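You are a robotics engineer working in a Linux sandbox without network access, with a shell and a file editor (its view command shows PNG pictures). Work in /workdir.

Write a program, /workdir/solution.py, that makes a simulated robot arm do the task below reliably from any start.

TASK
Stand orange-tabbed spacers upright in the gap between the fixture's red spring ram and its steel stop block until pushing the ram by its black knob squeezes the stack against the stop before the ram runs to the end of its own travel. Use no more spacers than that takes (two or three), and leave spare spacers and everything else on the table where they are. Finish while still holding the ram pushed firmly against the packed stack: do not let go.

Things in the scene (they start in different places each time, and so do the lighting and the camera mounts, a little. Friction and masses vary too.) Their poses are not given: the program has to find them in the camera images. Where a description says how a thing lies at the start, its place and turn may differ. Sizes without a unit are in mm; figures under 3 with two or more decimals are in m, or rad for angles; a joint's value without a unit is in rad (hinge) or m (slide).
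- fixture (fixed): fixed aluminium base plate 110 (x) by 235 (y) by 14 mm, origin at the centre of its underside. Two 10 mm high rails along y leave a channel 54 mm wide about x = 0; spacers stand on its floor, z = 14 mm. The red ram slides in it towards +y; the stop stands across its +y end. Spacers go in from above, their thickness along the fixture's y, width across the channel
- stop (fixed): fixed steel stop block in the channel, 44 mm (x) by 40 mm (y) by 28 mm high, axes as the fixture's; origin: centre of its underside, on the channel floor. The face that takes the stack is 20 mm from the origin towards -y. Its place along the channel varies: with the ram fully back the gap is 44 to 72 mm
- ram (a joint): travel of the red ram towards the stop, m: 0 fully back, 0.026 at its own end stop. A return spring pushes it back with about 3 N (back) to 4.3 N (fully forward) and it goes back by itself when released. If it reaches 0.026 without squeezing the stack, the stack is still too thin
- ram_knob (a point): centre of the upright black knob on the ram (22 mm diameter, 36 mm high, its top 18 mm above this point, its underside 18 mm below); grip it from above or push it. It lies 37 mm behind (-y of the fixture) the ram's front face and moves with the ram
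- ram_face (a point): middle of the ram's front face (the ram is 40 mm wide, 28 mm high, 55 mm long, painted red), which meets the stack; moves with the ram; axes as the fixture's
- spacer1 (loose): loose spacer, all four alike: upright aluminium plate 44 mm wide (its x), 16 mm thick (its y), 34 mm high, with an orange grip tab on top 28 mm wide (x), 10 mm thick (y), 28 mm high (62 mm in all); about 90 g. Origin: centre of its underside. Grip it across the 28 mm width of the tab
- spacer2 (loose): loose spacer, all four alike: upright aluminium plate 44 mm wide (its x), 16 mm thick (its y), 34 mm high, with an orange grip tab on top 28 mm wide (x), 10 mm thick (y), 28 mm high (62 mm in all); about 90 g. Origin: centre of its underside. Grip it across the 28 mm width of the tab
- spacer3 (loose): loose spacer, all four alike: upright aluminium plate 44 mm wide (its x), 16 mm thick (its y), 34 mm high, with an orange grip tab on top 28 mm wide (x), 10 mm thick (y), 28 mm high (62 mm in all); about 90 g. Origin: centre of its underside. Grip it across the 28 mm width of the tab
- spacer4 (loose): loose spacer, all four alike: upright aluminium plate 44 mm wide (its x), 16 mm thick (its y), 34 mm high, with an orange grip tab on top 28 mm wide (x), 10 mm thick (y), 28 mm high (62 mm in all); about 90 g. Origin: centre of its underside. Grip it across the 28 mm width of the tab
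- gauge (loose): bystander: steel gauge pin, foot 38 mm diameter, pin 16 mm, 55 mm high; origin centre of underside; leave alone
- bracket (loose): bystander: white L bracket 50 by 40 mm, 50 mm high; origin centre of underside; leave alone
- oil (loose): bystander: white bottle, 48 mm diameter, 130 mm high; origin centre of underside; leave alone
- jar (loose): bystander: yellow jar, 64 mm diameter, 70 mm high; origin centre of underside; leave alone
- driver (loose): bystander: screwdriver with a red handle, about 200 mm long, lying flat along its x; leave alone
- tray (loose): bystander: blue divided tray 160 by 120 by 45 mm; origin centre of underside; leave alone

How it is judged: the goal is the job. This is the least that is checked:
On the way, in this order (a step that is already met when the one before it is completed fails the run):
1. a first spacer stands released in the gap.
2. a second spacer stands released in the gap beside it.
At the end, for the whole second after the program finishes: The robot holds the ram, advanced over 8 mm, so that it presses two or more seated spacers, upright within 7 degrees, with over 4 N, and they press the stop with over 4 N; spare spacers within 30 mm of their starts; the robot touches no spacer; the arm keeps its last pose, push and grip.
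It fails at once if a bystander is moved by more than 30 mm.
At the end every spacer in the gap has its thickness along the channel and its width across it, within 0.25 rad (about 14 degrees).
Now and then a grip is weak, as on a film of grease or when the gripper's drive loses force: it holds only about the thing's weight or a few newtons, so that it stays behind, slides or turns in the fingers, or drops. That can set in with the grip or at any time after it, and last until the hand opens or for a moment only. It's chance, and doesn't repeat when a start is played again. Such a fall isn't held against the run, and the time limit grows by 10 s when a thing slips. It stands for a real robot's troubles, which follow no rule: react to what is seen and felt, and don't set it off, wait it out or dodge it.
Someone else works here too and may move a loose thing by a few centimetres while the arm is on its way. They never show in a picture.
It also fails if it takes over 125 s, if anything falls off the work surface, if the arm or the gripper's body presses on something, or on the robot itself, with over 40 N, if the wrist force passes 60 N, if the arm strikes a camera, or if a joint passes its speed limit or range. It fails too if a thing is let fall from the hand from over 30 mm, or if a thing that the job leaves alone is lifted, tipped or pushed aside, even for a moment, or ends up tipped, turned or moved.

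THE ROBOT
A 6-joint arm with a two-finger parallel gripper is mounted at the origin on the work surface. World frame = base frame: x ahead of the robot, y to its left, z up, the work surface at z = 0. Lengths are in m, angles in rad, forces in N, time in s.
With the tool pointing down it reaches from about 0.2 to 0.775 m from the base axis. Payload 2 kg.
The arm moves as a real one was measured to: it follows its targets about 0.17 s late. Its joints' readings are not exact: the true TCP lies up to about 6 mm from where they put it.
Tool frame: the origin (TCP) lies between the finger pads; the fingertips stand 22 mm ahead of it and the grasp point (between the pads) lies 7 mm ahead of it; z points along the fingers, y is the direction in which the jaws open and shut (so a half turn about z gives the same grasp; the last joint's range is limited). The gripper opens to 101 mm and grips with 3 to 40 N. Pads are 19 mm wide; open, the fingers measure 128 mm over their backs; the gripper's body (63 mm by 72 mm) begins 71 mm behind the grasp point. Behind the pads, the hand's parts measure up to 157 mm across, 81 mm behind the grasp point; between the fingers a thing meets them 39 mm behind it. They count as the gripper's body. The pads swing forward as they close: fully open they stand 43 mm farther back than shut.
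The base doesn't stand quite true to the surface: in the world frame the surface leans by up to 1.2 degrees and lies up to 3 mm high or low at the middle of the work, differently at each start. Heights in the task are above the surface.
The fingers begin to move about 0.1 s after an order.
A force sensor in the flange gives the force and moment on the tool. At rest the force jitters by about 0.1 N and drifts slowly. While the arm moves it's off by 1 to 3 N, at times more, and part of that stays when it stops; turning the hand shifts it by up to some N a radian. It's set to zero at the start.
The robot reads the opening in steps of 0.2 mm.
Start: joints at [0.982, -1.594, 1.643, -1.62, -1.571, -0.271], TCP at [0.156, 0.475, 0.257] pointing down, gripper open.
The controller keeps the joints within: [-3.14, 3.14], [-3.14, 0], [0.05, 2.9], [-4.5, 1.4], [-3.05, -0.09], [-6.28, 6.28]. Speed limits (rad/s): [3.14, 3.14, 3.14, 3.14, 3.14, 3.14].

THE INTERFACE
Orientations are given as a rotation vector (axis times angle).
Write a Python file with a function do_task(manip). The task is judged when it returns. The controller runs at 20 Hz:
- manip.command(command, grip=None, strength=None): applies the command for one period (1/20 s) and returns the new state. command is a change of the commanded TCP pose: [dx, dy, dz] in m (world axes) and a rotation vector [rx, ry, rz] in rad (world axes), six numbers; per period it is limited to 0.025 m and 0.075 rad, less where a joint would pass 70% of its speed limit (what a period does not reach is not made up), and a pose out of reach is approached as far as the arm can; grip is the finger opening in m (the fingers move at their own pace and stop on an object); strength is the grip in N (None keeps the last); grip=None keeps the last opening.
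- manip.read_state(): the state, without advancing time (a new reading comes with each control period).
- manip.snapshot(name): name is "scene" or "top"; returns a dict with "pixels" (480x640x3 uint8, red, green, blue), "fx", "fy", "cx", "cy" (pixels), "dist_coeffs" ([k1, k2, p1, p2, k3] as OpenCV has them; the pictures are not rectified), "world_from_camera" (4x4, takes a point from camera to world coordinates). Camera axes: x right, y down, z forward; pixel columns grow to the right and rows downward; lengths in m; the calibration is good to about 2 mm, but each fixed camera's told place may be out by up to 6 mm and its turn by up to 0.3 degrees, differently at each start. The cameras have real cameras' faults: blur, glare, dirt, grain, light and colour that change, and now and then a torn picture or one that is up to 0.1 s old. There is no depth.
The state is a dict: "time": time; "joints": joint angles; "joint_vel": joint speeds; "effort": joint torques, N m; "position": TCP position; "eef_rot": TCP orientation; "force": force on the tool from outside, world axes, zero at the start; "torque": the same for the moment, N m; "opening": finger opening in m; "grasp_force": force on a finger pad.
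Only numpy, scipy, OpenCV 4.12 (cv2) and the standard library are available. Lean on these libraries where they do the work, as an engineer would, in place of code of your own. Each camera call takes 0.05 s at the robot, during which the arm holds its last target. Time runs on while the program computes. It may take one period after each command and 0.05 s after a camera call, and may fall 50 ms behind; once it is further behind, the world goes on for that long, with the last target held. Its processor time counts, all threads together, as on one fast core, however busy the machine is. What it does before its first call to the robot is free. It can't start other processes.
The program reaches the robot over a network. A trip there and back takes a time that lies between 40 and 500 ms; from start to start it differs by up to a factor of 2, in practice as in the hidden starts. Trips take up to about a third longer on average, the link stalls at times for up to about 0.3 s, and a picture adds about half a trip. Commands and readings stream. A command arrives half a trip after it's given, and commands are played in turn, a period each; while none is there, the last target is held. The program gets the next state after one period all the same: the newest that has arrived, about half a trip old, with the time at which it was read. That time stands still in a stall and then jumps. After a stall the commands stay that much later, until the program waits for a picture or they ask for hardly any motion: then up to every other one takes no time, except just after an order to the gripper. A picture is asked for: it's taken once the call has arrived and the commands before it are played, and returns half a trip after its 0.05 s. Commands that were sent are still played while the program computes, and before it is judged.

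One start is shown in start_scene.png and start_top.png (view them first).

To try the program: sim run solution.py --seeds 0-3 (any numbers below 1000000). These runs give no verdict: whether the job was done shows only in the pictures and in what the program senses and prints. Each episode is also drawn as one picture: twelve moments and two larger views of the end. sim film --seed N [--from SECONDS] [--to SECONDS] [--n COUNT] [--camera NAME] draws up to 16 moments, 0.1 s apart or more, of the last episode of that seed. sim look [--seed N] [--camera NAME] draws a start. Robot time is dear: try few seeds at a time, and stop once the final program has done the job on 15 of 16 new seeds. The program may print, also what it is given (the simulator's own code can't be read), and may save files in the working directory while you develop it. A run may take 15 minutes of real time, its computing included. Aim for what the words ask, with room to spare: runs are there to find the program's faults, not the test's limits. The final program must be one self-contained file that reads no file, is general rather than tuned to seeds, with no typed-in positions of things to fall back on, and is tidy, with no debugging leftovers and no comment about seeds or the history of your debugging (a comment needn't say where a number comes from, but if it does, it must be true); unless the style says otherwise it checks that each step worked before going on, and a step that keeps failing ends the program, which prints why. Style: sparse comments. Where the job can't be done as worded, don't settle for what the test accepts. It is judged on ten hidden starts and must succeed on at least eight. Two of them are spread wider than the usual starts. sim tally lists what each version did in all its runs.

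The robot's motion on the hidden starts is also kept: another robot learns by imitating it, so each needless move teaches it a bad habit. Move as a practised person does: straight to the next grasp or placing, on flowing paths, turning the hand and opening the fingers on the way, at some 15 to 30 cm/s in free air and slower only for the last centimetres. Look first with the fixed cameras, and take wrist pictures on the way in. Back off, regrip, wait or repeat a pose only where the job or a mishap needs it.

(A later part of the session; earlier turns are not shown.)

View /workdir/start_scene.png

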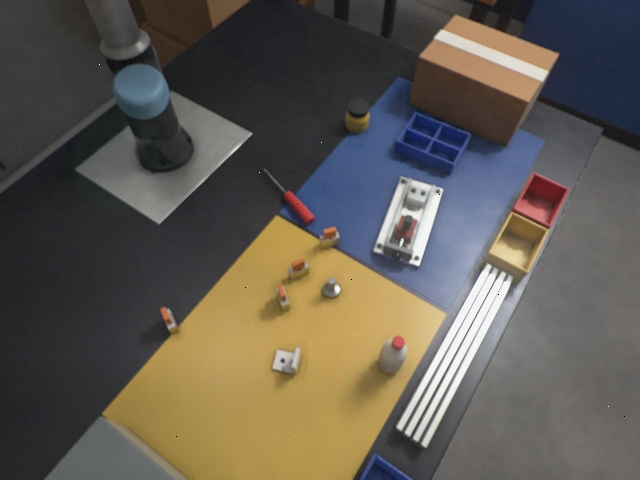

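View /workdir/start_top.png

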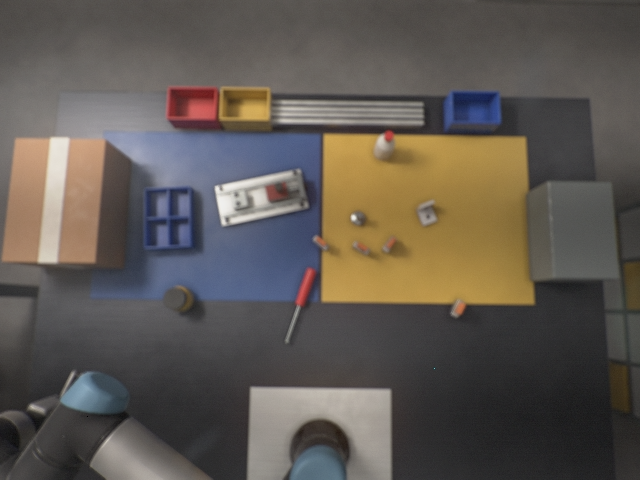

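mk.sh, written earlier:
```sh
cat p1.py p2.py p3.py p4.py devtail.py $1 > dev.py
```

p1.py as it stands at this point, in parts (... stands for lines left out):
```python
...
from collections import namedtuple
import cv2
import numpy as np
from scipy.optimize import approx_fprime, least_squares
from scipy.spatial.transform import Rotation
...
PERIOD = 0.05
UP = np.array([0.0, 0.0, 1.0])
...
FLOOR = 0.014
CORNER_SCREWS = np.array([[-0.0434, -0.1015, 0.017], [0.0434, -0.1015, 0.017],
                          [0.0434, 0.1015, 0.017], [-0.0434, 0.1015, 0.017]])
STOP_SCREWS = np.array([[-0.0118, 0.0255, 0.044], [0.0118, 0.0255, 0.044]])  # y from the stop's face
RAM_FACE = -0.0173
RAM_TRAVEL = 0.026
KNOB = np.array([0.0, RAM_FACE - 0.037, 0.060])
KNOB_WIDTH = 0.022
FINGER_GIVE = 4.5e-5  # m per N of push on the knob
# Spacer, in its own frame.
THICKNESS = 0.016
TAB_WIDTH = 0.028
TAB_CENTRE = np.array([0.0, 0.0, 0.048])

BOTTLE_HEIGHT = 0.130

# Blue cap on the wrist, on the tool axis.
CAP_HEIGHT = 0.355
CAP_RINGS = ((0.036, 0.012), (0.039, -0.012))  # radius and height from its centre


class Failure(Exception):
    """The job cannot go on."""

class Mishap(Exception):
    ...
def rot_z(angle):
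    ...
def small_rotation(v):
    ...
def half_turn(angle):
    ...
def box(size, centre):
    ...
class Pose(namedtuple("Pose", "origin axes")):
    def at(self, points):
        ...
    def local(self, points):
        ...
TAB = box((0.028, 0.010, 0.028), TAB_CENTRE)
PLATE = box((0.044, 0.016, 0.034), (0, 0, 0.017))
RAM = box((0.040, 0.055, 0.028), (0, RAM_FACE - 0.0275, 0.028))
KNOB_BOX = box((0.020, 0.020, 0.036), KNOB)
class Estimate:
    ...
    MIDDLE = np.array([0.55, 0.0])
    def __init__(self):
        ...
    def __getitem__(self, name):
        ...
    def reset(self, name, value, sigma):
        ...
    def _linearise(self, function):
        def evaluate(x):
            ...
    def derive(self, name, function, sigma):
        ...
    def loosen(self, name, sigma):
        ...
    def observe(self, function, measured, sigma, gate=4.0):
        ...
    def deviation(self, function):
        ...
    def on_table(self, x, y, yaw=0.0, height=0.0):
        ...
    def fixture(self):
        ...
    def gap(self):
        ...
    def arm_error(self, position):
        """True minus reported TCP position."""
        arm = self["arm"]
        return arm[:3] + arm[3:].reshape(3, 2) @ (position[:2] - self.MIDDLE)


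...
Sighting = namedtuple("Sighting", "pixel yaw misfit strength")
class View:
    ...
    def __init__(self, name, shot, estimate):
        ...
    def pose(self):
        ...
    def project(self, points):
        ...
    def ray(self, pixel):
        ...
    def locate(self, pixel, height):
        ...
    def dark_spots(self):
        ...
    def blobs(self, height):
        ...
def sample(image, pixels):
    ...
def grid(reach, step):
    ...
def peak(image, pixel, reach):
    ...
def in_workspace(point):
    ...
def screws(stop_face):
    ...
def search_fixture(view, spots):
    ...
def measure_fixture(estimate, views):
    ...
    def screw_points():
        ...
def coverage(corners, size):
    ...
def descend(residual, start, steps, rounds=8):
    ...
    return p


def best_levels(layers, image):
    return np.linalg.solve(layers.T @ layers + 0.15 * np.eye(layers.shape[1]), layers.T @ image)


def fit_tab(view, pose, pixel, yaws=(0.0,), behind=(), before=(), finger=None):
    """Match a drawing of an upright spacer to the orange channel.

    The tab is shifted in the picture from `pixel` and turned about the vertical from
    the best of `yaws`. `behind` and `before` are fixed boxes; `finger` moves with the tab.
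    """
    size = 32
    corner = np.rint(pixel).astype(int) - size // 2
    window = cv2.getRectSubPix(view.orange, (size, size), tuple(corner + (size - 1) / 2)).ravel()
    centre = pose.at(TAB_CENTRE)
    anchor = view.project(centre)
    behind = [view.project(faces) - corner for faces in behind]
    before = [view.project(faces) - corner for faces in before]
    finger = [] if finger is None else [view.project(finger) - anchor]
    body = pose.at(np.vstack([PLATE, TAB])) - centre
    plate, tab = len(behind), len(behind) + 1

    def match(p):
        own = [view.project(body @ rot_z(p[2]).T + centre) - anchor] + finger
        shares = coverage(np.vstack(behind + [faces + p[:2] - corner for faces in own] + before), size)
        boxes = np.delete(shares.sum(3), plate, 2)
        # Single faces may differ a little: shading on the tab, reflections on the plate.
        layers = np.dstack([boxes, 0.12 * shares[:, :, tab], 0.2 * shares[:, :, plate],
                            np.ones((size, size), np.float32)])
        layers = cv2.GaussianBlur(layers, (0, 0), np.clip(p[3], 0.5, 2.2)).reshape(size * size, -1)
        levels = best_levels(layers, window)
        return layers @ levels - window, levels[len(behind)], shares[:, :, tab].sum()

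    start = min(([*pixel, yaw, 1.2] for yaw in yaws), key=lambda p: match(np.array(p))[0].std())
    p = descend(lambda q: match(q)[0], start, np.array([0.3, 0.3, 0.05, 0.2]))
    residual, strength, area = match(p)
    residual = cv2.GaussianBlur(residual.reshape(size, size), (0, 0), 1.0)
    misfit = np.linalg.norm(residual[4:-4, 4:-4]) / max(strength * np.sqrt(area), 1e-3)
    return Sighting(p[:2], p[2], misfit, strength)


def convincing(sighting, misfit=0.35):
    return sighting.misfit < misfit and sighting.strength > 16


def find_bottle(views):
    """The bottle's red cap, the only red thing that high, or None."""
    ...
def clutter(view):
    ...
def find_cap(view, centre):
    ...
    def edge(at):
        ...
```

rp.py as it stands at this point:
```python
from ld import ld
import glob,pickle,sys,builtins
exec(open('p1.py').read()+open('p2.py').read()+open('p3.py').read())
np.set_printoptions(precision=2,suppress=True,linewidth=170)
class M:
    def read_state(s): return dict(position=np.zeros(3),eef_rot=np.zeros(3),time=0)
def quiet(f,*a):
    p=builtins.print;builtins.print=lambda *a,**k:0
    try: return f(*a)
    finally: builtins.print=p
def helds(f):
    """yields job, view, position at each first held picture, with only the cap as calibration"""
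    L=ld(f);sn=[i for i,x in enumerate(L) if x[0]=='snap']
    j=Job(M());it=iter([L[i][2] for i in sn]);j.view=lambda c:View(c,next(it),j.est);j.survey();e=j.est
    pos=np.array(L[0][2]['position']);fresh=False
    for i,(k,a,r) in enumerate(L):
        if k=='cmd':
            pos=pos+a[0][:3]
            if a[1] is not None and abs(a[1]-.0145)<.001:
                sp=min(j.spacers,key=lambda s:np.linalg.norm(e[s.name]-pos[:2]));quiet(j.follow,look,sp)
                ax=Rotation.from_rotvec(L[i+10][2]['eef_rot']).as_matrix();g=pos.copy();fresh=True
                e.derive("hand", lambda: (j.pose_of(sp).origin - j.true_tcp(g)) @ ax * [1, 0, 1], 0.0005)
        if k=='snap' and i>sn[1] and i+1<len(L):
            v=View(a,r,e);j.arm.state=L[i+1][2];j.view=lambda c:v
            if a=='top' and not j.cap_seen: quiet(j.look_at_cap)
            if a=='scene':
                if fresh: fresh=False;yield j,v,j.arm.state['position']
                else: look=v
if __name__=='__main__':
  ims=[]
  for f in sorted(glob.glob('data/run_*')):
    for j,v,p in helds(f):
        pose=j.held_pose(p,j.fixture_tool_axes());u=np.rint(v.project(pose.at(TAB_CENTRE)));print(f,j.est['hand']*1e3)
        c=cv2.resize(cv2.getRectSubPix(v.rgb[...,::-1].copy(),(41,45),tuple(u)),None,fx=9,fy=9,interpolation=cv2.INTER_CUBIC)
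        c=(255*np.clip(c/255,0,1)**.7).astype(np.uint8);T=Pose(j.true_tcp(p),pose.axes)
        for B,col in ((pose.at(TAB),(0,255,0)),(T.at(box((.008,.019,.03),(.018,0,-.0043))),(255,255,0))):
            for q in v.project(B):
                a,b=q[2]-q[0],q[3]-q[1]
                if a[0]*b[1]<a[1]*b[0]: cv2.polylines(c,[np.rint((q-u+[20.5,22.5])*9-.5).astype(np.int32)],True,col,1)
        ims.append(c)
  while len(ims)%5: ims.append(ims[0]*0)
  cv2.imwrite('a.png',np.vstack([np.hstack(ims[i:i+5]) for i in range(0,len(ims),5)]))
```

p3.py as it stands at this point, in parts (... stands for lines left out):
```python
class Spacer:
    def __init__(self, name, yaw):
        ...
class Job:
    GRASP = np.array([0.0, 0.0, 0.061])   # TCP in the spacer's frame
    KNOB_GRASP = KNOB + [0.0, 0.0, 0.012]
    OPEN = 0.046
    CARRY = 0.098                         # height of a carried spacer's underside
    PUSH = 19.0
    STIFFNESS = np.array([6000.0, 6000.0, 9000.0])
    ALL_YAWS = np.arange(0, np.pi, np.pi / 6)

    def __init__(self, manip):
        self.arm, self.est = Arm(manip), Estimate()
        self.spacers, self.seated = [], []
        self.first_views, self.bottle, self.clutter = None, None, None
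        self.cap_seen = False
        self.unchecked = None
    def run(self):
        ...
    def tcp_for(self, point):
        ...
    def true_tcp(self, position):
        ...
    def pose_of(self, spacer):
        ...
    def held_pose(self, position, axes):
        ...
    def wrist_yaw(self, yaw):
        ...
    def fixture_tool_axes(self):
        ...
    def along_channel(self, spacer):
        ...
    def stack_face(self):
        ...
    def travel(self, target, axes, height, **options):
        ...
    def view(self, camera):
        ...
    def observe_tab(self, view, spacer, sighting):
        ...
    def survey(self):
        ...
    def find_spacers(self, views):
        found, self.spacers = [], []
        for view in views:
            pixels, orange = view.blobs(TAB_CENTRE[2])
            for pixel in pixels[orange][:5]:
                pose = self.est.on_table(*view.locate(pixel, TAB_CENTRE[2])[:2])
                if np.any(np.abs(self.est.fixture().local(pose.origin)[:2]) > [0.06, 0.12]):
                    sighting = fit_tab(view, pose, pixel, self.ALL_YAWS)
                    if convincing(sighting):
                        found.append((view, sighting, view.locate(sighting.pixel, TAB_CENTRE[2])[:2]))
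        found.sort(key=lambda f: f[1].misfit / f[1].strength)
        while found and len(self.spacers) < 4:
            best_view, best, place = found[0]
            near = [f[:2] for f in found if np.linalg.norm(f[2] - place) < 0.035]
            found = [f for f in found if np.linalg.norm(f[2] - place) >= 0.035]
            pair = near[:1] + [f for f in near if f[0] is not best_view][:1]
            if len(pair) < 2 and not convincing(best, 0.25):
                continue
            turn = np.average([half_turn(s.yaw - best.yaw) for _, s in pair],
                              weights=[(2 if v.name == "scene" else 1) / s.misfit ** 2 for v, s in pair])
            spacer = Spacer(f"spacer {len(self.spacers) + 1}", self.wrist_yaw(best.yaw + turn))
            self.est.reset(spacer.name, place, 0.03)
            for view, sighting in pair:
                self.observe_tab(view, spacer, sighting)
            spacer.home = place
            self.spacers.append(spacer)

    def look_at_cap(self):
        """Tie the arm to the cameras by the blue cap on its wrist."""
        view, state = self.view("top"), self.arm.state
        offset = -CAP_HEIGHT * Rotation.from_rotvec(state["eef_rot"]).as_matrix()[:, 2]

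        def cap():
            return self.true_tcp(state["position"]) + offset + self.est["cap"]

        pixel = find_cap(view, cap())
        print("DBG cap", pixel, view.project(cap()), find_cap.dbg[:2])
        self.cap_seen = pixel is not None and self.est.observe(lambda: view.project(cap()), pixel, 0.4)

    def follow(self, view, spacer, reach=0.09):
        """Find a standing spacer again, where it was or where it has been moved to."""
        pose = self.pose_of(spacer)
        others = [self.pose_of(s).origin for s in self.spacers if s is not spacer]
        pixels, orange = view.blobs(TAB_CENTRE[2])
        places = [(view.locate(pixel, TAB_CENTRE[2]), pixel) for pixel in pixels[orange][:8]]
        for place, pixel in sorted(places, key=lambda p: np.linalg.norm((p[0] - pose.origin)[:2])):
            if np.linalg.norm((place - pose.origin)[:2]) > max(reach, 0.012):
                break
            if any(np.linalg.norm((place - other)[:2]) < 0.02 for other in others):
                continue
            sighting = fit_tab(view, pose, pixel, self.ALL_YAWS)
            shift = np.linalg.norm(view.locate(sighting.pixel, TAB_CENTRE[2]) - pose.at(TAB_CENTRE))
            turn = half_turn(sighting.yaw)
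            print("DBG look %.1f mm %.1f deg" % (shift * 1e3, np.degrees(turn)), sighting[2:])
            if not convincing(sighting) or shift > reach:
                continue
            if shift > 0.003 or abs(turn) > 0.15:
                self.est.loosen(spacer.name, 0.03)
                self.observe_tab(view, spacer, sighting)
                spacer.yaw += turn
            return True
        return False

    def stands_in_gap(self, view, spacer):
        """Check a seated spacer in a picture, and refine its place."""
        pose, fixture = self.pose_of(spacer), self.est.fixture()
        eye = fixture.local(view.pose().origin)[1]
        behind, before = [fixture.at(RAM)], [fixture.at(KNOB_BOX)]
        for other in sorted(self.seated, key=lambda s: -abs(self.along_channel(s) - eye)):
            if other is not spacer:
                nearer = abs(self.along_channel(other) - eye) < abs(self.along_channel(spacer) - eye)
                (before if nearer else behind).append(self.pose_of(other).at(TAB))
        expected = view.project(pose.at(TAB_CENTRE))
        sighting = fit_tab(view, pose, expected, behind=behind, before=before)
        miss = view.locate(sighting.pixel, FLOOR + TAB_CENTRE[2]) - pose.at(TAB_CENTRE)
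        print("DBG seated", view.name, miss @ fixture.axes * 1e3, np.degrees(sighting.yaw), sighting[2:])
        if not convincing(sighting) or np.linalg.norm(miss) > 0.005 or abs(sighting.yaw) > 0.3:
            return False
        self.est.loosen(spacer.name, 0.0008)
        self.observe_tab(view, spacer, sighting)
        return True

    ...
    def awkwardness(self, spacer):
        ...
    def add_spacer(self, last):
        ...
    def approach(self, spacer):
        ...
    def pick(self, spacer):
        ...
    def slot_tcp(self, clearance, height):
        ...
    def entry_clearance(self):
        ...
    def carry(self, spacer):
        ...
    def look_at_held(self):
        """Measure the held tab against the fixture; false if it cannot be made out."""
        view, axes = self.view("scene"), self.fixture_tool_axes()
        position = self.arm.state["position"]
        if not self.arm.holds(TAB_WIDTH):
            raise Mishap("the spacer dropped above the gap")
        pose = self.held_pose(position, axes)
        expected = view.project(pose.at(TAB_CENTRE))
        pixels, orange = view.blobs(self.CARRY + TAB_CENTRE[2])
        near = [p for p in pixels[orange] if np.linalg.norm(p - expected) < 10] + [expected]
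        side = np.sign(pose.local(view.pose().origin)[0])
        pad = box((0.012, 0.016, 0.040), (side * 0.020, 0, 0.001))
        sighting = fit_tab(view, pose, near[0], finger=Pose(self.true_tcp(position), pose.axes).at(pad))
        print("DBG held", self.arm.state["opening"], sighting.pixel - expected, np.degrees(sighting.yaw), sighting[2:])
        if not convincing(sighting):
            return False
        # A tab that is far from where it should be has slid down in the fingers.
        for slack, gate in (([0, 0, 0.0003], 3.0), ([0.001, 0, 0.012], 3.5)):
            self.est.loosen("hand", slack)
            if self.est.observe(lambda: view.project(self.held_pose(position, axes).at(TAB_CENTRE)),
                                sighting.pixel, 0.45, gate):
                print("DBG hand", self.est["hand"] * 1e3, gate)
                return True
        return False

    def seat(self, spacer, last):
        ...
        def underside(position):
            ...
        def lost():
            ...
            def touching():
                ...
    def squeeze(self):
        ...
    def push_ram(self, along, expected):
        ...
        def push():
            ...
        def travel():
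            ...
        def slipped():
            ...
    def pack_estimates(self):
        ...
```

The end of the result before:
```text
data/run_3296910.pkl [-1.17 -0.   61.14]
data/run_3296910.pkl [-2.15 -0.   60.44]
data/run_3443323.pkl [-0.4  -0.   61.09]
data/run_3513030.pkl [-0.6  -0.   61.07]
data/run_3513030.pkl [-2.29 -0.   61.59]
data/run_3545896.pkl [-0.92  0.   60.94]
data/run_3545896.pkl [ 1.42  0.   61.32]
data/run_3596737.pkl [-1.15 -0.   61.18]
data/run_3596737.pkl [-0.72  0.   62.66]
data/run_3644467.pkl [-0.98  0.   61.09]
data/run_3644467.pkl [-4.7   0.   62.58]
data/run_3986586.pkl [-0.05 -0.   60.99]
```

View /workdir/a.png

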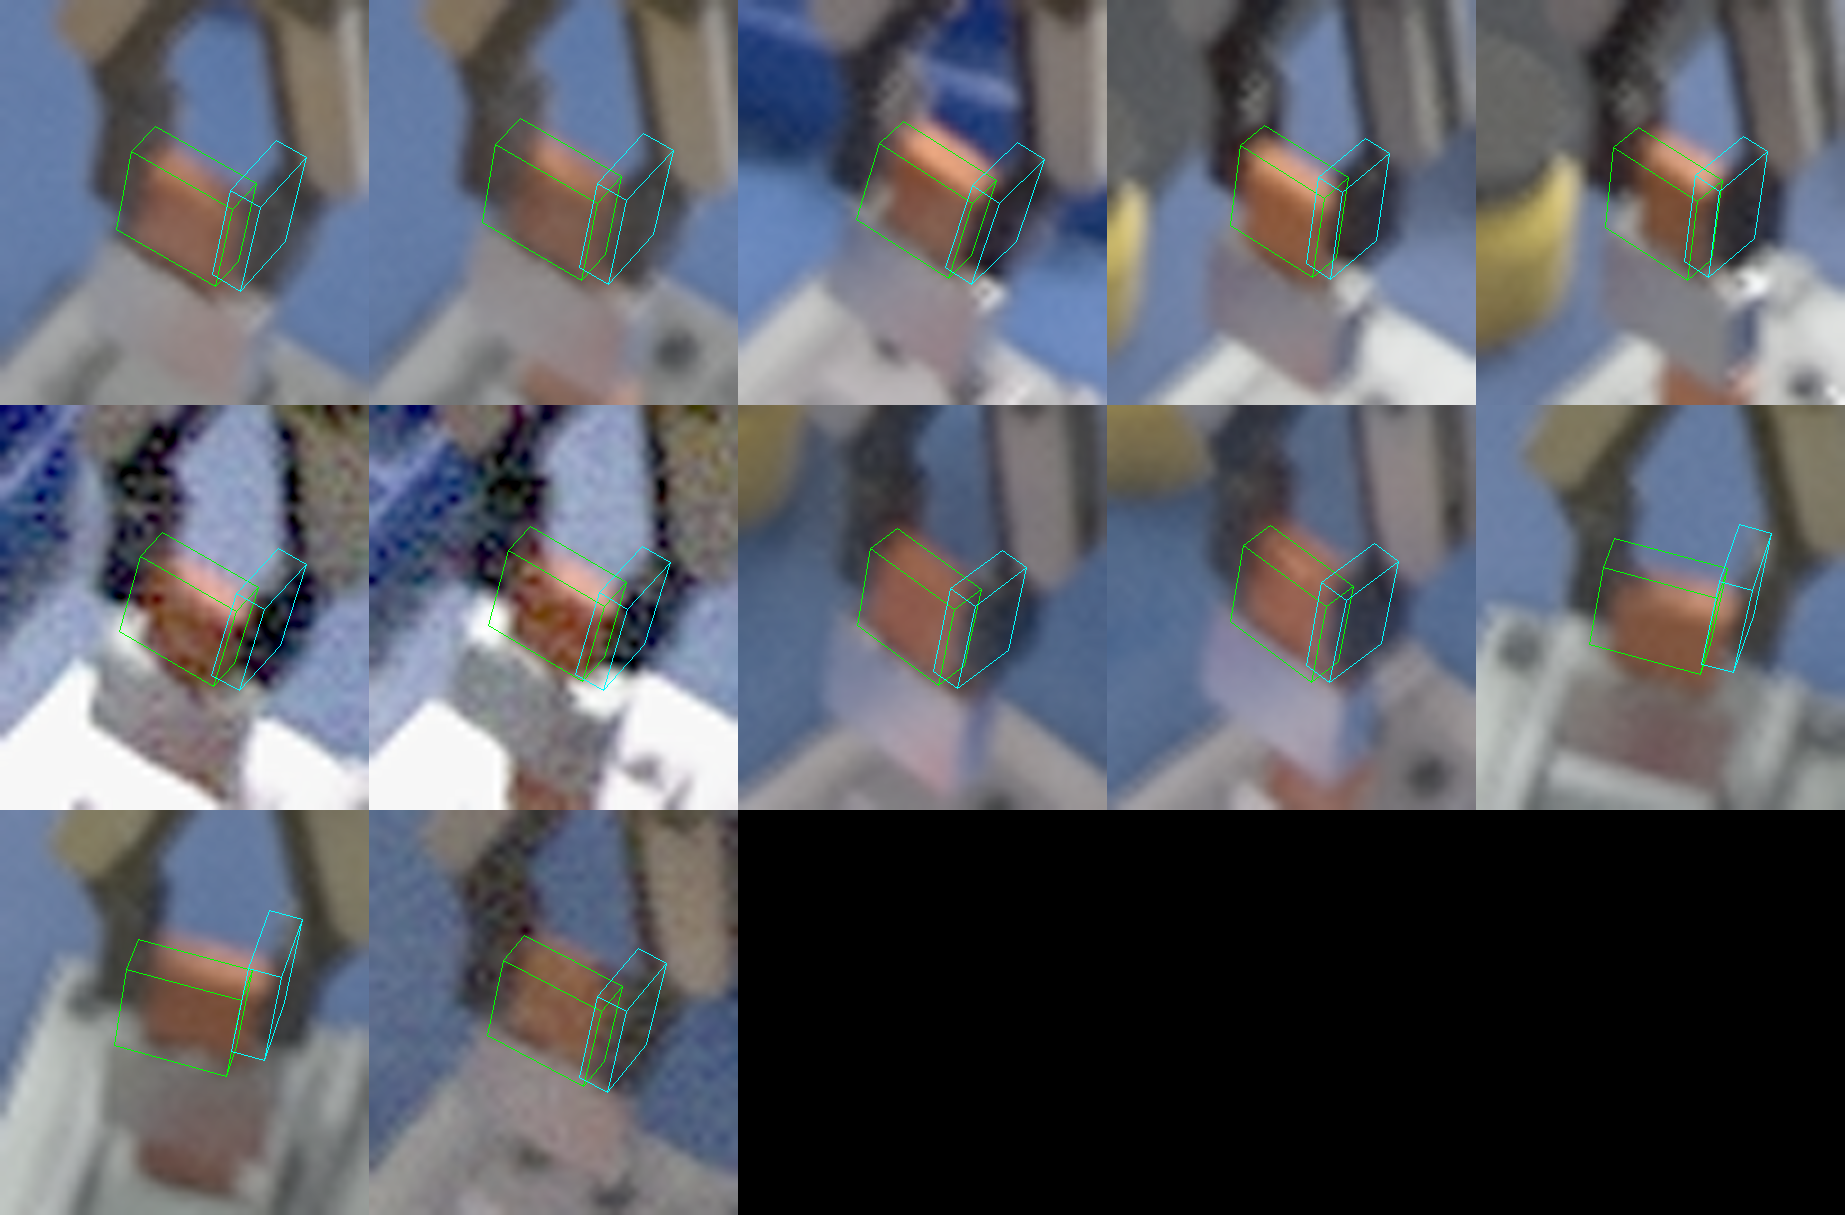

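```bash
cd /workdir; cat > x1.py <<'E'
def _run(self):
    self.survey();arm,est=self.arm,self.est
    sp=min(self.spacers,key=self.awkwardness);self.approach(sp);self.pick(sp)
    eye=self.first_views[1].pose().origin
    arm.move(Leg(arm.position+.13*UP))
    for n,P in enumerate(([.42,-.25,.2],[.56,.16,.2])):
        P=np.array(P);d=P-eye;a0=np.arctan2(d[1],d[0])-np.pi/2
        for a in ((a0,a0-np.pi) if n==0 else (a0-np.pi,a0)):
            if n==0 and a!=a0: arm.move(Leg(P,tool_axes(rot_z(a0-1.5))))
            if n==1 and a==a0: arm.move(Leg(P,tool_axes(rot_z(a0-1.5))))
            ax=tool_axes(rot_z(a));arm.move(Leg(P,ax));arm.hold(.4)
            v=self.view('scene');pose=self.held_pose(arm.state['position'],ax);u=v.project(pose.at(TAB_CENTRE))
            px,og=v.blobs(.19);s=fit_tab(v,pose,min(px,key=lambda q:np.linalg.norm(q-u)))
            print('CAL',P,round(a,2),(v.locate(s.pixel,est.on_table(0,0).local(pose.at(TAB_CENTRE))[2])-pose.at(TAB_CENTRE))@rot_z(a0)*1e3,s[1:])
        self.look_at_cap()
    def shots():
        p=arm.position;r=np.linalg.norm(p[:2]);arm.move(Leg(np.array([*(p[:2]*.27/r),.2])),grip=.046);self.view('top');self.view('scene')
    self.travel(self.slot_tcp(.006,self.CARRY),self.fixture_tool_axes(),.2);arm.hold(.4);arm.step(grip=.031);arm.hold(.5);shots()
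    for when in (.1,.2):
        self.spacers.remove(sp);sp=min(self.spacers,key=self.awkwardness);self.approach(sp);self.pick(sp);p0=arm.position
        def st():
            if np.linalg.norm((arm.position-p0)[:2])>when and not hasattr(sp,'d'): sp.d=1;arm.step(grip=.031)
        self.travel(self.slot_tcp(.006,self.CARRY),self.fixture_tool_axes(),p0[2]+self.CARRY,stop=st);shots()
Job.run=_run
E
sh mk.sh x1.py; sim run dev.py --seeds 8,12 | sed 's/np.float64//g'
```

```text
seed 8: ran (46.03 s, 0.55 s of it while the program computed)
  peaks (forces smoothed over 0.04 s; joint_speed as a share of its limit): {'wrist_N': 5.97, 'joint_speed': 0.46}; upsets: ['spacer1 was moved 16 mm at 29.2 s']
  printed:
    data/run_3846171.pkl
    DBG cap [329.8131 197.0984] [328.8417 197.9443] ((-0.45454325290503766), (0.2440743578247062))
    DBG look 0.8 mm 0.9 deg ((0.22589683525154147), (54.86425585167397))
    CAL [ 0.42 -0.25  0.2 ] 1.12 [  0.9223 -10.319   -0.0675] ((0.04961846970357707), (0.09068941688598166), (68.25469179287957))
    CAL [ 0.42 -0.25  0.2 ] -2.03 [1.0734 2.5879 0.0074] ((-0.009247893619446543), (0.12719853176108303), (65.49991623107002))
    DBG cap [479.0948 274.72  ] [479.5014 275.0135] ((-0.824228831852283), (0.35315120702557334))
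    CAL [0.56 0.16 0.2 ] -2.7 [ 5.8078 11.1446 -0.0532] ((0.13210682190962042), (0.4052187597876717), (41.64386807071483))
    CAL [0.56 0.16 0.2 ] 0.44 [ 5.2066 -7.7463 -0.0501] ((-0.11593688943079757), (0.1365164578119209), (95.23901526797388))
    DBG cap [200.8277 171.9767] [200.9467 171.8156] ((0.6389734617893617), (0.3377834467520535))
    DBG look 0.6 mm 0.6 deg ((0.13793065055472625), (59.69116994402708))
    DBG look 16.2 mm -0.5 deg ((0.11288132084786939), (65.75954706770692))
    end time 44.5917
seed 12: ran (45.44 s, 0.59 s of it while the program computed)
  peaks (forces smoothed over 0.04 s; joint_speed as a share of its limit): {'wrist_N': 7.14, 'joint_speed': 0.53}
  printed:
    data/run_3478180.pkl
    DBG cap [322.039  233.4054] [323.0208 232.1815] ((0.0489871001625182), (0.39411193244816056))
    DBG look 0.2 mm -0.7 deg ((0.11394672966501969), (61.44197215839442))
    CAL [ 0.42 -0.25  0.2 ] 1.1 [ 2.9501 -3.2751  0.0265] ((0.04820774950566355), (0.1346065998532283), (62.87864286381351))
    CAL [ 0.42 -0.25  0.2 ] -2.04 [ 1.9929 -6.4695  0.0574] ((0.07595579019029912), (0.11741527822734392), (59.8119063374322))
    DBG cap [483.0476 261.0361] [483.7757 261.2309] ((-0.7221303429394437), (0.35046809252683436))
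    CAL [0.56 0.16 0.2 ] -2.75 [ 5.5459 -3.2642  0.0544] ((0.02745320029796091), (0.07463127007988568), (74.60134922164586))
    CAL [0.56 0.16 0.2 ] 0.39 [5.8563 0.8126 0.0242] ((-0.008522911775441861), (0.0968913465113636), (66.83491200708734))
    DBG cap [204.8786 164.9354] [203.2722 164.6861] ((0.24473559170196413), (0.3813305582856854))
    DBG look 0.0 mm 0.3 deg ((0.09770005778007415), (51.581824899883536))
    DBG look 0.2 mm -0.6 deg ((0.06320743773959894), (55.432212846607676))
    end time 44.0167
seed 8 drawn, picture: /workdir/pics/film_26_8.png
seed 12 drawn, picture: /workdir/pics/film_26_12.png
2 run
```

```bash
cd /workdir; python3 - <<'E'
s=open('p1.py').read()
a=s.index('def fit_tab(');b=s.index('def convincing(')
s=s[:a]+'''def fit_tab(view, pose, pixel, yaws=(0.0,), behind=(), before=(), pad=None):
    """Match a drawing of an upright spacer to the orange channel.

    The tab is shifted in the picture from `pixel` and turned about the vertical from the
    best of `yaws`; `behind` and `before` are fixed boxes. With `pad`, the box of the nearer
    finger, the spacer is held: it cannot turn, and the pad's place along it is fitted instead.
    """
    size = 32
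    corner = np.rint(pixel).astype(int) - size // 2
    window = cv2.getRectSubPix(view.orange, (size, size), tuple(corner + (size - 1) / 2)).ravel()
    centre = pose.at(TAB_CENTRE)
    anchor = view.project(centre)
    behind = [view.project(faces) - corner for faces in behind]
    before = [view.project(faces) - corner for faces in before]
    body = pose.at(np.vstack([PLATE, TAB]))
    plate, tab = len(behind), len(behind) + 1
    ramps = np.dstack(np.mgrid[:size, :size] - size / 2).astype(np.float32) / 8

    def match(p):
        if pad is None:
            own = (body - centre) @ rot_z(p[2]).T + centre
        else:
            own = np.vstack([body, pad + 0.02 * p[2] * pose.axes[:, 1]])
        shares = coverage(np.vstack(behind + [view.project(own) - anchor + p[:2] - corner] + before), size)
        boxes = shares.sum(3)
        # Single faces may differ a little: shading on the tab, reflections on the plate.
        layers = np.dstack([np.delete(boxes, plate, 2), 0.12 * shares[:, :, tab], 0.2 * shares[:, :, plate],
                            RW * ramps * boxes[:, :, plate, None], np.ones((size, size), np.float32)])
        layers = cv2.GaussianBlur(layers, (0, 0), np.clip(p[3], 0.5, 2.2)).reshape(size * size, -1)
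        levels = best_levels(layers, window)
        return layers @ levels - window, levels[len(behind)], boxes[:, :, tab].sum()

    start = min(([*pixel, yaw, 1.2] for yaw in yaws), key=lambda p: match(np.array(p))[0].std())
    p = descend(lambda q: match(q)[0], start, np.array([0.3, 0.3, 0.05, 0.2]))
    residual, strength, area = match(p)
    fit_tab.dbg = p, window.reshape(size, size), residual.reshape(size, size)
    residual = cv2.GaussianBlur(residual.reshape(size, size), (0, 0), 1.0)
    misfit = np.linalg.norm(residual[4:-4, 4:-4]) / max(strength * np.sqrt(area), 1e-3)
    return Sighting(p[:2], p[2], misfit, strength)

RW=.1
'''+s[b:]
open('p1.py','w').write(s)
E
cat > rp2.py <<'E'
exec(open('rp.py').read().split("if __name__")[0])
ims=[]
for f in sorted(glob.glob('data/run_*')):
    if '3846171' in f or '3478180' in f: continue
    for j,v,p in helds(f):
        pose=j.held_pose(p,j.fixture_tool_axes());ex=v.project(pose.at(TAB_CENTRE))
        px,og=v.blobs(.14);u=min(px[og],key=lambda q:np.linalg.norm(q-ex))
        pad=pose.at(box((.012,.019,.03),(.020,0,.0567)))
        beh=[j.est.fixture().at(TAB+[0,j.est['fixture'][3]-.0093,FLOOR])]
        print(f,end=' ')
        for RW in (0,.1):
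          for st in (u,ex):
            s=fit_tab(v,pose,st,behind=beh,pad=pad);print(s.pixel-ex,np.array([s.yaw*20,s.misfit,s.strength]),end=' | ')
        print()
        _,w,r=fit_tab.dbg;ims.append(cv2.resize(np.clip(np.vstack([w,w+r,-r+20])*3+40,0,255).astype(np.uint8),None,fx=5,fy=5,interpolation=cv2.INTER_NEAREST))
cv2.imwrite('a.png',np.hstack(ims))
E
python3 rp2.py
```

View /workdir/a.png

```text
data/run_3296910.pkl [1.33 1.63] [ 2.67  0.14 35.63] | [1.33 1.51] [ 2.77  0.14 35.8 ] | [1.18 1.55] [ 2.83  0.13 35.61] | [1.09 1.51] [ 3.52  0.12 36.09] | 
data/run_3296910.pkl [ 4.54 -2.67] [-7.44  0.43 17.67] | [2.31 1.03] [ 1.18  0.15 32.25] | [ 4.49 -2.69] [-8.1   0.41 17.45] | [2.26 0.97] [ 1.43  0.14 32.36] | 
data/run_3443323.pkl [ 4.1  -3.94] [-7.27  0.29 31.91] | [ 2.1  -0.44] [-4.53  0.14 47.12] | [ 4.2  -3.86] [-10.25   0.28  31.92] | [ 2.05 -0.49] [-3.23  0.13 46.67] | 
data/run_3513030.pkl [0.48 1.39] [ 5.73  0.09 44.06] | [0.44 1.35] [ 5.82  0.09 44.23] | [0.5  1.37] [ 5.76  0.09 43.86] | [0.49 1.38] [ 5.67  0.09 44.32] | 
data/run_3513030.pkl [ 3.15 -1.06] [-1.77  0.17 46.21] | [ 2.59 -0.41] [ 2.09  0.21 43.95] | [ 3.78 -3.39] [-2.06  0.27 33.42] | [ 2.59 -0.3 ] [ 2.05  0.2  44.23] | 
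data/run_3545896.pkl [ 16.18 -21.75] [19.15  1.42  5.36] | [1.33 2.13] [-0.75  0.18 54.49] | [ 16.67 -22.33] [16.05  1.23  5.93] | [1.17 2.12] [-0.31  0.17 54.19] | 
data/run_3545896.pkl [1.44 1.97] [-2.4   0.19 52.52] | [1.56 1.94] [-3.04  0.19 52.99] | [1.41 1.92] [-1.75  0.18 52.48] | [1.38 1.96] [-2.19  0.18 53.5 ] | 
data/run_3596737.pkl [1.27 0.  ] [ 3.22  0.12 44.29] | [1.31 0.06] [ 3.05  0.12 44.6 ] | [ 1.07 -0.07] [ 3.77  0.1  44.43] | [ 1.07 -0.07] [ 3.7  0.1 44.7] | 
data/run_3596737.pkl [ 1.52 -0.68] [ 1.84  0.16 45.05] | [ 1.56 -0.63] [ 1.69  0.15 44.5 ] | [ 1.52 -0.7 ] [ 1.92  0.16 44.86] | [ 1.54 -0.67] [ 1.92  0.15 45.09] | 
data/run_3644467.pkl [ 4.15 -0.65] [-21.75   0.41  23.89] | [1.67 2.8 ] [22.16  0.14 48.35] | [ 3.73 -0.62] [-22.8    0.38  24.79] | [1.58 2.78] [28.09  0.14 48.97] | 
data/run_3644467.pkl [ 4.8  -4.45] [-19.58   0.44  23.67] | [ 3.08 -0.71] [-2.99  0.13 49.13] | [ 4.56 -4.56] [-22.62   0.44  22.64] | [ 2.9  -0.71] [-2.09  0.12 49.04] | 
data/run_3986586.pkl [ 1.93 -1.24] [-0.31  0.22 24.81] | [ 1.93 -1.28] [-0.13  0.21 25.25] | [ 1.69 -1.18] [ 0.45  0.2  25.27] | [ 1.65 -1.24] [ 0.74  0.19 25.35] |
```

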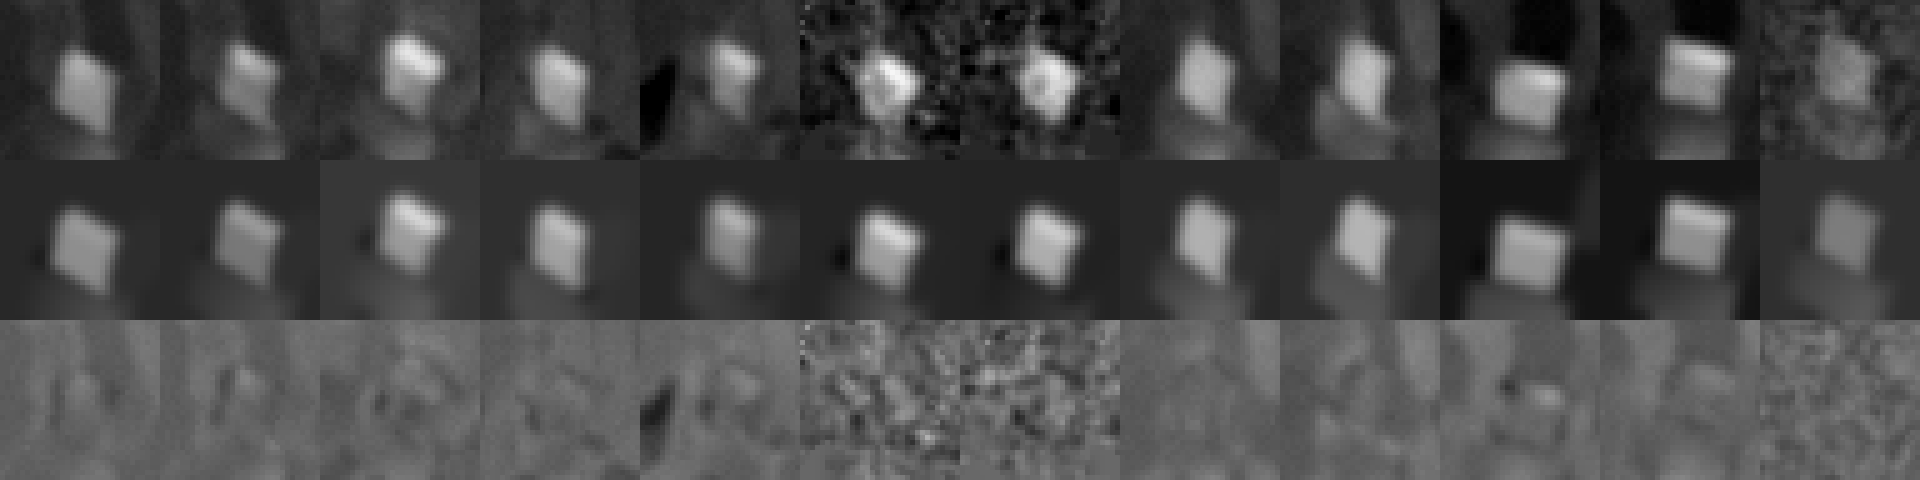

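```bash
cd /workdir; python3 - <<'E'
s=open('p1.py').read()
s=s.replace("RW * ramps * boxes[:, :, plate, None], ","").replace("    ramps = np.dstack(np.mgrid[:size, :size] - size / 2).astype(np.float32) / 8\n","").replace("\nRW=.1\n","\n")
s=s.replace("def fit_tab(view, pose, pixel, yaws","def fit_tab(view, pose, pixels, yaws")
s=s.replace('''The tab is shifted in the picture from `pixel` and turned about the vertical from the
    best of `yaws`;''','''The tab is shifted in the picture from the best of `pixels` and turned about the vertical from
    the best of `yaws`;''')
s=s.replace("corner = np.rint(pixel).astype(int) - size // 2\n    window","corner = np.rint(np.mean(pixels, 0)).astype(int) - size // 2\n    window")
s=s.replace("1.2] for yaw in yaws)","1.2] for pixel in pixels for yaw in yaws)").replace("pad + 0.02 * p[2] *","pad + np.clip(0.02 * p[2], -0.008, 0.008) *")
s=s.replace('''def convincing(''','''def fit_standing(view, pose, blob):
    """Fit a spacer of unknown yaw. The blob may be the tab's middle or its lit top."""
    drop = view.project(pose.at([0, 0, 0.038])) - view.project(pose.at(TAB_CENTRE))
    return fit_tab(view, pose, [blob, blob + drop], np.arange(0, np.pi, np.pi / 6))


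def convincing(''')
s=s.replace('''        return arm[:3] + arm[3:].reshape(3, 2) @ (position[:2] - self.MIDDLE)''','''        steady = rot_z(np.arctan2(position[1], position[0])) @ ARM_BIAS
        return steady + arm[:3] + arm[3:].reshape(3, 2) @ (position[:2] - self.MIDDLE)''')
s=s.replace('''# Blue cap on the wrist, on the tool axis.
CAP_HEIGHT = 0.355''','''# The arm's mean position error, and the blue cap on its wrist seen from the true TCP:
# outwards from the base, sideways, up.
ARM_BIAS = np.array([0.0, 0.0, 0.0])
CAP_OFFSET = np.array([0.0, 0.0, 0.355])''')
open('p1.py','w').write(s)
s=open('p3.py').read()
s=s.replace("fit_tab(view, pose, pixel, self.ALL_YAWS)","fit_standing(view, pose, pixel)").replace("    ALL_YAWS = np.arange(0, np.pi, np.pi / 6)\n","")
s=s.replace("fit_tab(view, pose, expected, behind","fit_tab(view, pose, expected + grid(2, 2), behind")
s=s.replace('''        offset = -CAP_HEIGHT * Rotation.from_rotvec(state["eef_rot"]).as_matrix()[:, 2]

        def cap():
            return self.true_tcp(state["position"]) + offset + self.est["cap"]
''','''        position, lean = state["position"], Rotation.from_rotvec(state["eef_rot"]).as_matrix()[:, 2] + UP

        def cap():
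            offset = rot_z(np.arctan2(position[1], position[0])) @ CAP_OFFSET - CAP_OFFSET[2] * lean
            return self.true_tcp(position) + offset + self.est["cap"]
''')
a=s.index("        pixels, orange = view.blobs(self.CARRY");b=s.index('        print("DBG held"')
s=s[:a]+'''        slides = view.project(pose.at(TAB_CENTRE - np.outer([0.006, 0.012, 0.018], UP)))
        side = np.sign(pose.local(view.pose().origin)[0])
        pad = pose.at(box((0.012, 0.019, 0.030), (side * 0.020, 0, 0.057)))
        sighting = fit_tab(view, pose, np.vstack([expected + grid(2, 2), slides]), pad=pad,
                           behind=[self.pose_of(s).at(TAB) for s in self.seated])
'''+s[b:]
s=s.replace('''        # A tab that is far from where it should be has slid down in the fingers.
        for slack, gate in (([0, 0, 0.0003], 3.0), ([0.001, 0, 0.012], 3.5)):
''','''        # A tab that is far below where it should be has slid in the fingers.
        below = (sighting.pixel - expected) @ (slides[0] - expected) > 0
        for slack, gate in (([0, 0, 0.0003], 3.0), ([0.001, 0, 0.012] if below else [0.004, 0, 0], 3.5)):
''').replace("np.degrees(sighting.yaw), sighting[2:])\n        if not convincing(sighting):","20*sighting.yaw, sighting[2:])\n        if not convincing(sighting):")
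open('p3.py','w').write(s)
E
cat > cal2.py <<'E'
exec(open('rp.py').read().split("def helds")[0])
A0,C0=ARM_BIAS.copy(),CAP_OFFSET.copy()
_lin=Estimate._linearise
def lin(self,fn):
    def g():
        global ARM_BIAS,CAP_OFFSET
        b=self['bias'];ARM_BIAS=A0+b[:3];CAP_OFFSET=C0+b[3:];return fn()
    return _lin(self,g)
Estimate._linearise=lin
def replay(f,b0,sig):
    L=ld(f);sn=[i for i,x in enumerate(L) if x[0]=='snap']
    i0=Estimate.__init__
    def init(s): i0(s);s.reset('bias',b0,sig)
    Estimate.__init__=init
    j=Job(M());it=iter([L[i][2] for i in sn]);j.view=lambda c:View(c,next(it),j.est);j.survey();e=j.est;Estimate.__init__=i0
    pos=np.array(L[0][2]['position']);held=None;out=[];seen=False;done=False
    for i,(k,a,r) in enumerate(L):
        if k=='cmd':
            pos=pos+a[0][:3]
            if a[1] is not None and abs(a[1]-.0145)<.001 and i+10<len(L):
                sp=min(j.spacers,key=lambda s:np.linalg.norm(e[s.name]-pos[:2]));quiet(j.follow,look,sp)
                ax=Rotation.from_rotvec(L[i+10][2]['eef_rot']).as_matrix();g=pos.copy();held=sp;seen=False;done=False
                e.derive("hand", lambda: (j.pose_of(sp).origin - j.true_tcp(g)) @ ax * [1, 0, 1], 0.0005);out.append('\n   pick %.1f'%(e['hand'][0]*1e3))
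            elif a[1] is not None and held:
                if done:
                    fin=pos.copy();e.derive(held.name,lambda:j.held_pose(fin,j.fixture_tool_axes()).origin[:2],.0005);held.yaw=e['fixture'][2];j.seated.append(held);j.unchecked=held
                held=None
            if held and seen and not done and r['force'][2]-rest>3 and r['position'][2]<.11 and j.est.fixture().local(r['position'])[1]>-.03:
                fn=lambda:e.fixture().local(j.held_pose(r['position'],j.fixture_tool_axes()).origin)[2]
                out.append('touch %.1f'%(fn()*1e3-14));e.observe(fn,FLOOR,.0004,9);done=True
        if k=='snap' and i>sn[1] and i+1<len(L):
            v=View(a,r,e);st=j.arm.state=L[i+1][2];j.view=lambda c:v
            if a=='top' and not j.cap_seen: quiet(j.look_at_cap)
            if a=='scene': look=v
            if not held and j.unchecked:
                p0=j.pose_of(j.unchecked).origin
                if quiet(j.stands_in_gap,v,j.unchecked): out.append('seated %s'%((j.pose_of(j.unchecked).origin-p0)@e.fixture().axes*1e3)[:2]);j.unchecked=None
            if a=='scene' and held and not done:
                ax=Rotation.from_rotvec(st['eef_rot']).as_matrix();p=st['position'];pose=j.held_pose(p,ax);ex=v.project(pose.at(TAB_CENTRE))
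                side=np.sign(pose.local(v.pose().origin)[0])
                s=fit_tab(v,pose,ex+grid(4,2),behind=[j.pose_of(s).at(TAB) for s in j.seated],pad=pose.at(box((.012,.019,.03),(side*.020,0,.057))))
                out.append('held %s %.2f pad %.1f'%(s.pixel-ex,s.misfit,s.yaw*20));seen=True;rest=st['force'][2]
                if s.misfit<.3: e.observe(lambda:v.project(j.held_pose(p,ax).at(TAB_CENTRE)),s.pixel,.45,5);out.append('hand %.1f'%(e['hand'][0]*1e3))
    sl=e.slots['bias'];return e['bias'].copy(),e.cov[sl,sl],out
fs=sorted(glob.glob('data/run_*'));I=np.eye(6)/.01**2;h=np.zeros(6)
for f in fs:
    b,C,o=replay(f,np.zeros(6),.01);W=np.linalg.inv(C);I+=W-np.eye(6)/.01**2;h+=W@b;print(f,b*1e3)
b=np.linalg.solve(I,h);print('BIAS',b*1e3,np.sqrt(np.diag(np.linalg.inv(I)))*1e3)
for f in fs: print(f,*replay(f,b,1e-6)[2])
E
python3 cal2.py
```

```text
data/run_3296910.pkl [ 2.35 -0.39 -0.65 -5.14  1.62 -1.23]
data/run_3443323.pkl [ 4.51  2.96 -1.2  -3.74 -1.01 -1.15]
data/run_3478180.pkl [ 2.37  0.42 -0.77 -5.27 -0.42 -0.84]
data/run_3513030.pkl [ 3.46  1.32 -1.41 -4.52  1.96 -1.24]
data/run_3545896.pkl [ 2.02  0.3  -0.82 -5.21 -0.32 -1.07]
data/run_3596737.pkl [ 2.01  0.55 -1.53 -3.88  0.3  -1.84]
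data/run_3644467.pkl [ 2.03  3.75 -1.89 -6.96  1.89 -1.81]
data/run_3846171.pkl [ 4.01 -1.39 -2.16 -4.32 -1.05 -0.95]
data/run_3986586.pkl [ 1.62  3.74 -0.78 -4.35 -1.66 -0.85]
BIAS [ 2.93  1.26 -0.86 -5.15  0.05 -1.22] [0.9  0.99 8.14 2.05 1.04 8.05]
data/run_3296910.pkl 
   pick -2.0 held [-0.26  0.49] 0.16 pad 2.1 hand -2.1 touch 2.5 seated [0.87 0.28] 
   pick 2.6 held [-0.66  0.76] 0.16 pad 0.9 hand 1.8 held [-0.01 -0.19] 0.16 pad 0.7 hand 1.8 held [ 0.03 -0.09] 0.16 pad 0.4 hand 1.8
data/run_3443323.pkl 
   pick 0.8 held [-0.14 -0.79] 0.13 pad -5.2 hand 0.7 touch 1.9
data/run_3478180.pkl 
   pick 1.3 held [ 0.61 -0.91] 0.13 pad 8.0 hand 1.1 held [0.1  0.52] 0.11 pad -2.6 hand 1.6 held [0.47 0.09] 0.07 pad -9.2 hand 1.6 held [ 0.14 -0.27] 0.08 pad 7.8 hand 1.7 
   pick -0.8 
   pick 2.9
data/run_3513030.pkl 
   pick -3.3 held [-0.36  0.15] 0.09 pad 5.7 hand -3.3 touch -0.1 seated [ 0.7  -0.12] 
   pick 2.7 held [-0.13  0.13] 0.16 pad 1.1 hand 2.5 touch -1.5
data/run_3545896.pkl 
   pick -3.0 held [0.23 0.96] 0.19 pad -2.6 hand -3.4 touch -0.3 seated [0.34 0.19] 
   pick -3.2 held [ 0.45 -0.75] 0.18 pad -2.4 hand -2.6 touch 0.1
data/run_3596737.pkl 
   pick -3.0 held [-0.   -1.08] 0.14 pad 3.0 hand -2.7 touch -0.5 seated [ 0.29 -0.17] 
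   pick -0.5 held [-0.28 -0.61] 0.16 pad 1.6 hand -0.5 touch -0.3
data/run_3644467.pkl 
   pick -3.8 held [0.05 1.11] 0.14 pad 12.8 hand -4.5 touch -0.0 seated [-0.18  0.15] 
   pick 1.7 held [-0.02 -0.03] 0.13 pad -0.1 hand 1.7 touch 0.1 seated [0.25 0.93]
data/run_3846171.pkl 
   pick -4.6 held [ 0.02 -0.03] 0.08 pad 9.1 hand -4.6 held [-0.81 -1.8 ] 0.09 pad -9.6 hand -6.2 held [-0.05  0.77] 0.17 pad -9.3 hand -6.1 held [-0.23 -0.08] 0.12 pad 12.0 hand -6.1 
   pick 4.3 
   pick 3.5
data/run_3986586.pkl 
   pick 4.3 held [-0.75 -0.55] 0.22 pad -1.7 hand 3.6 touch 1.2 seated [0.66 1.29]
```

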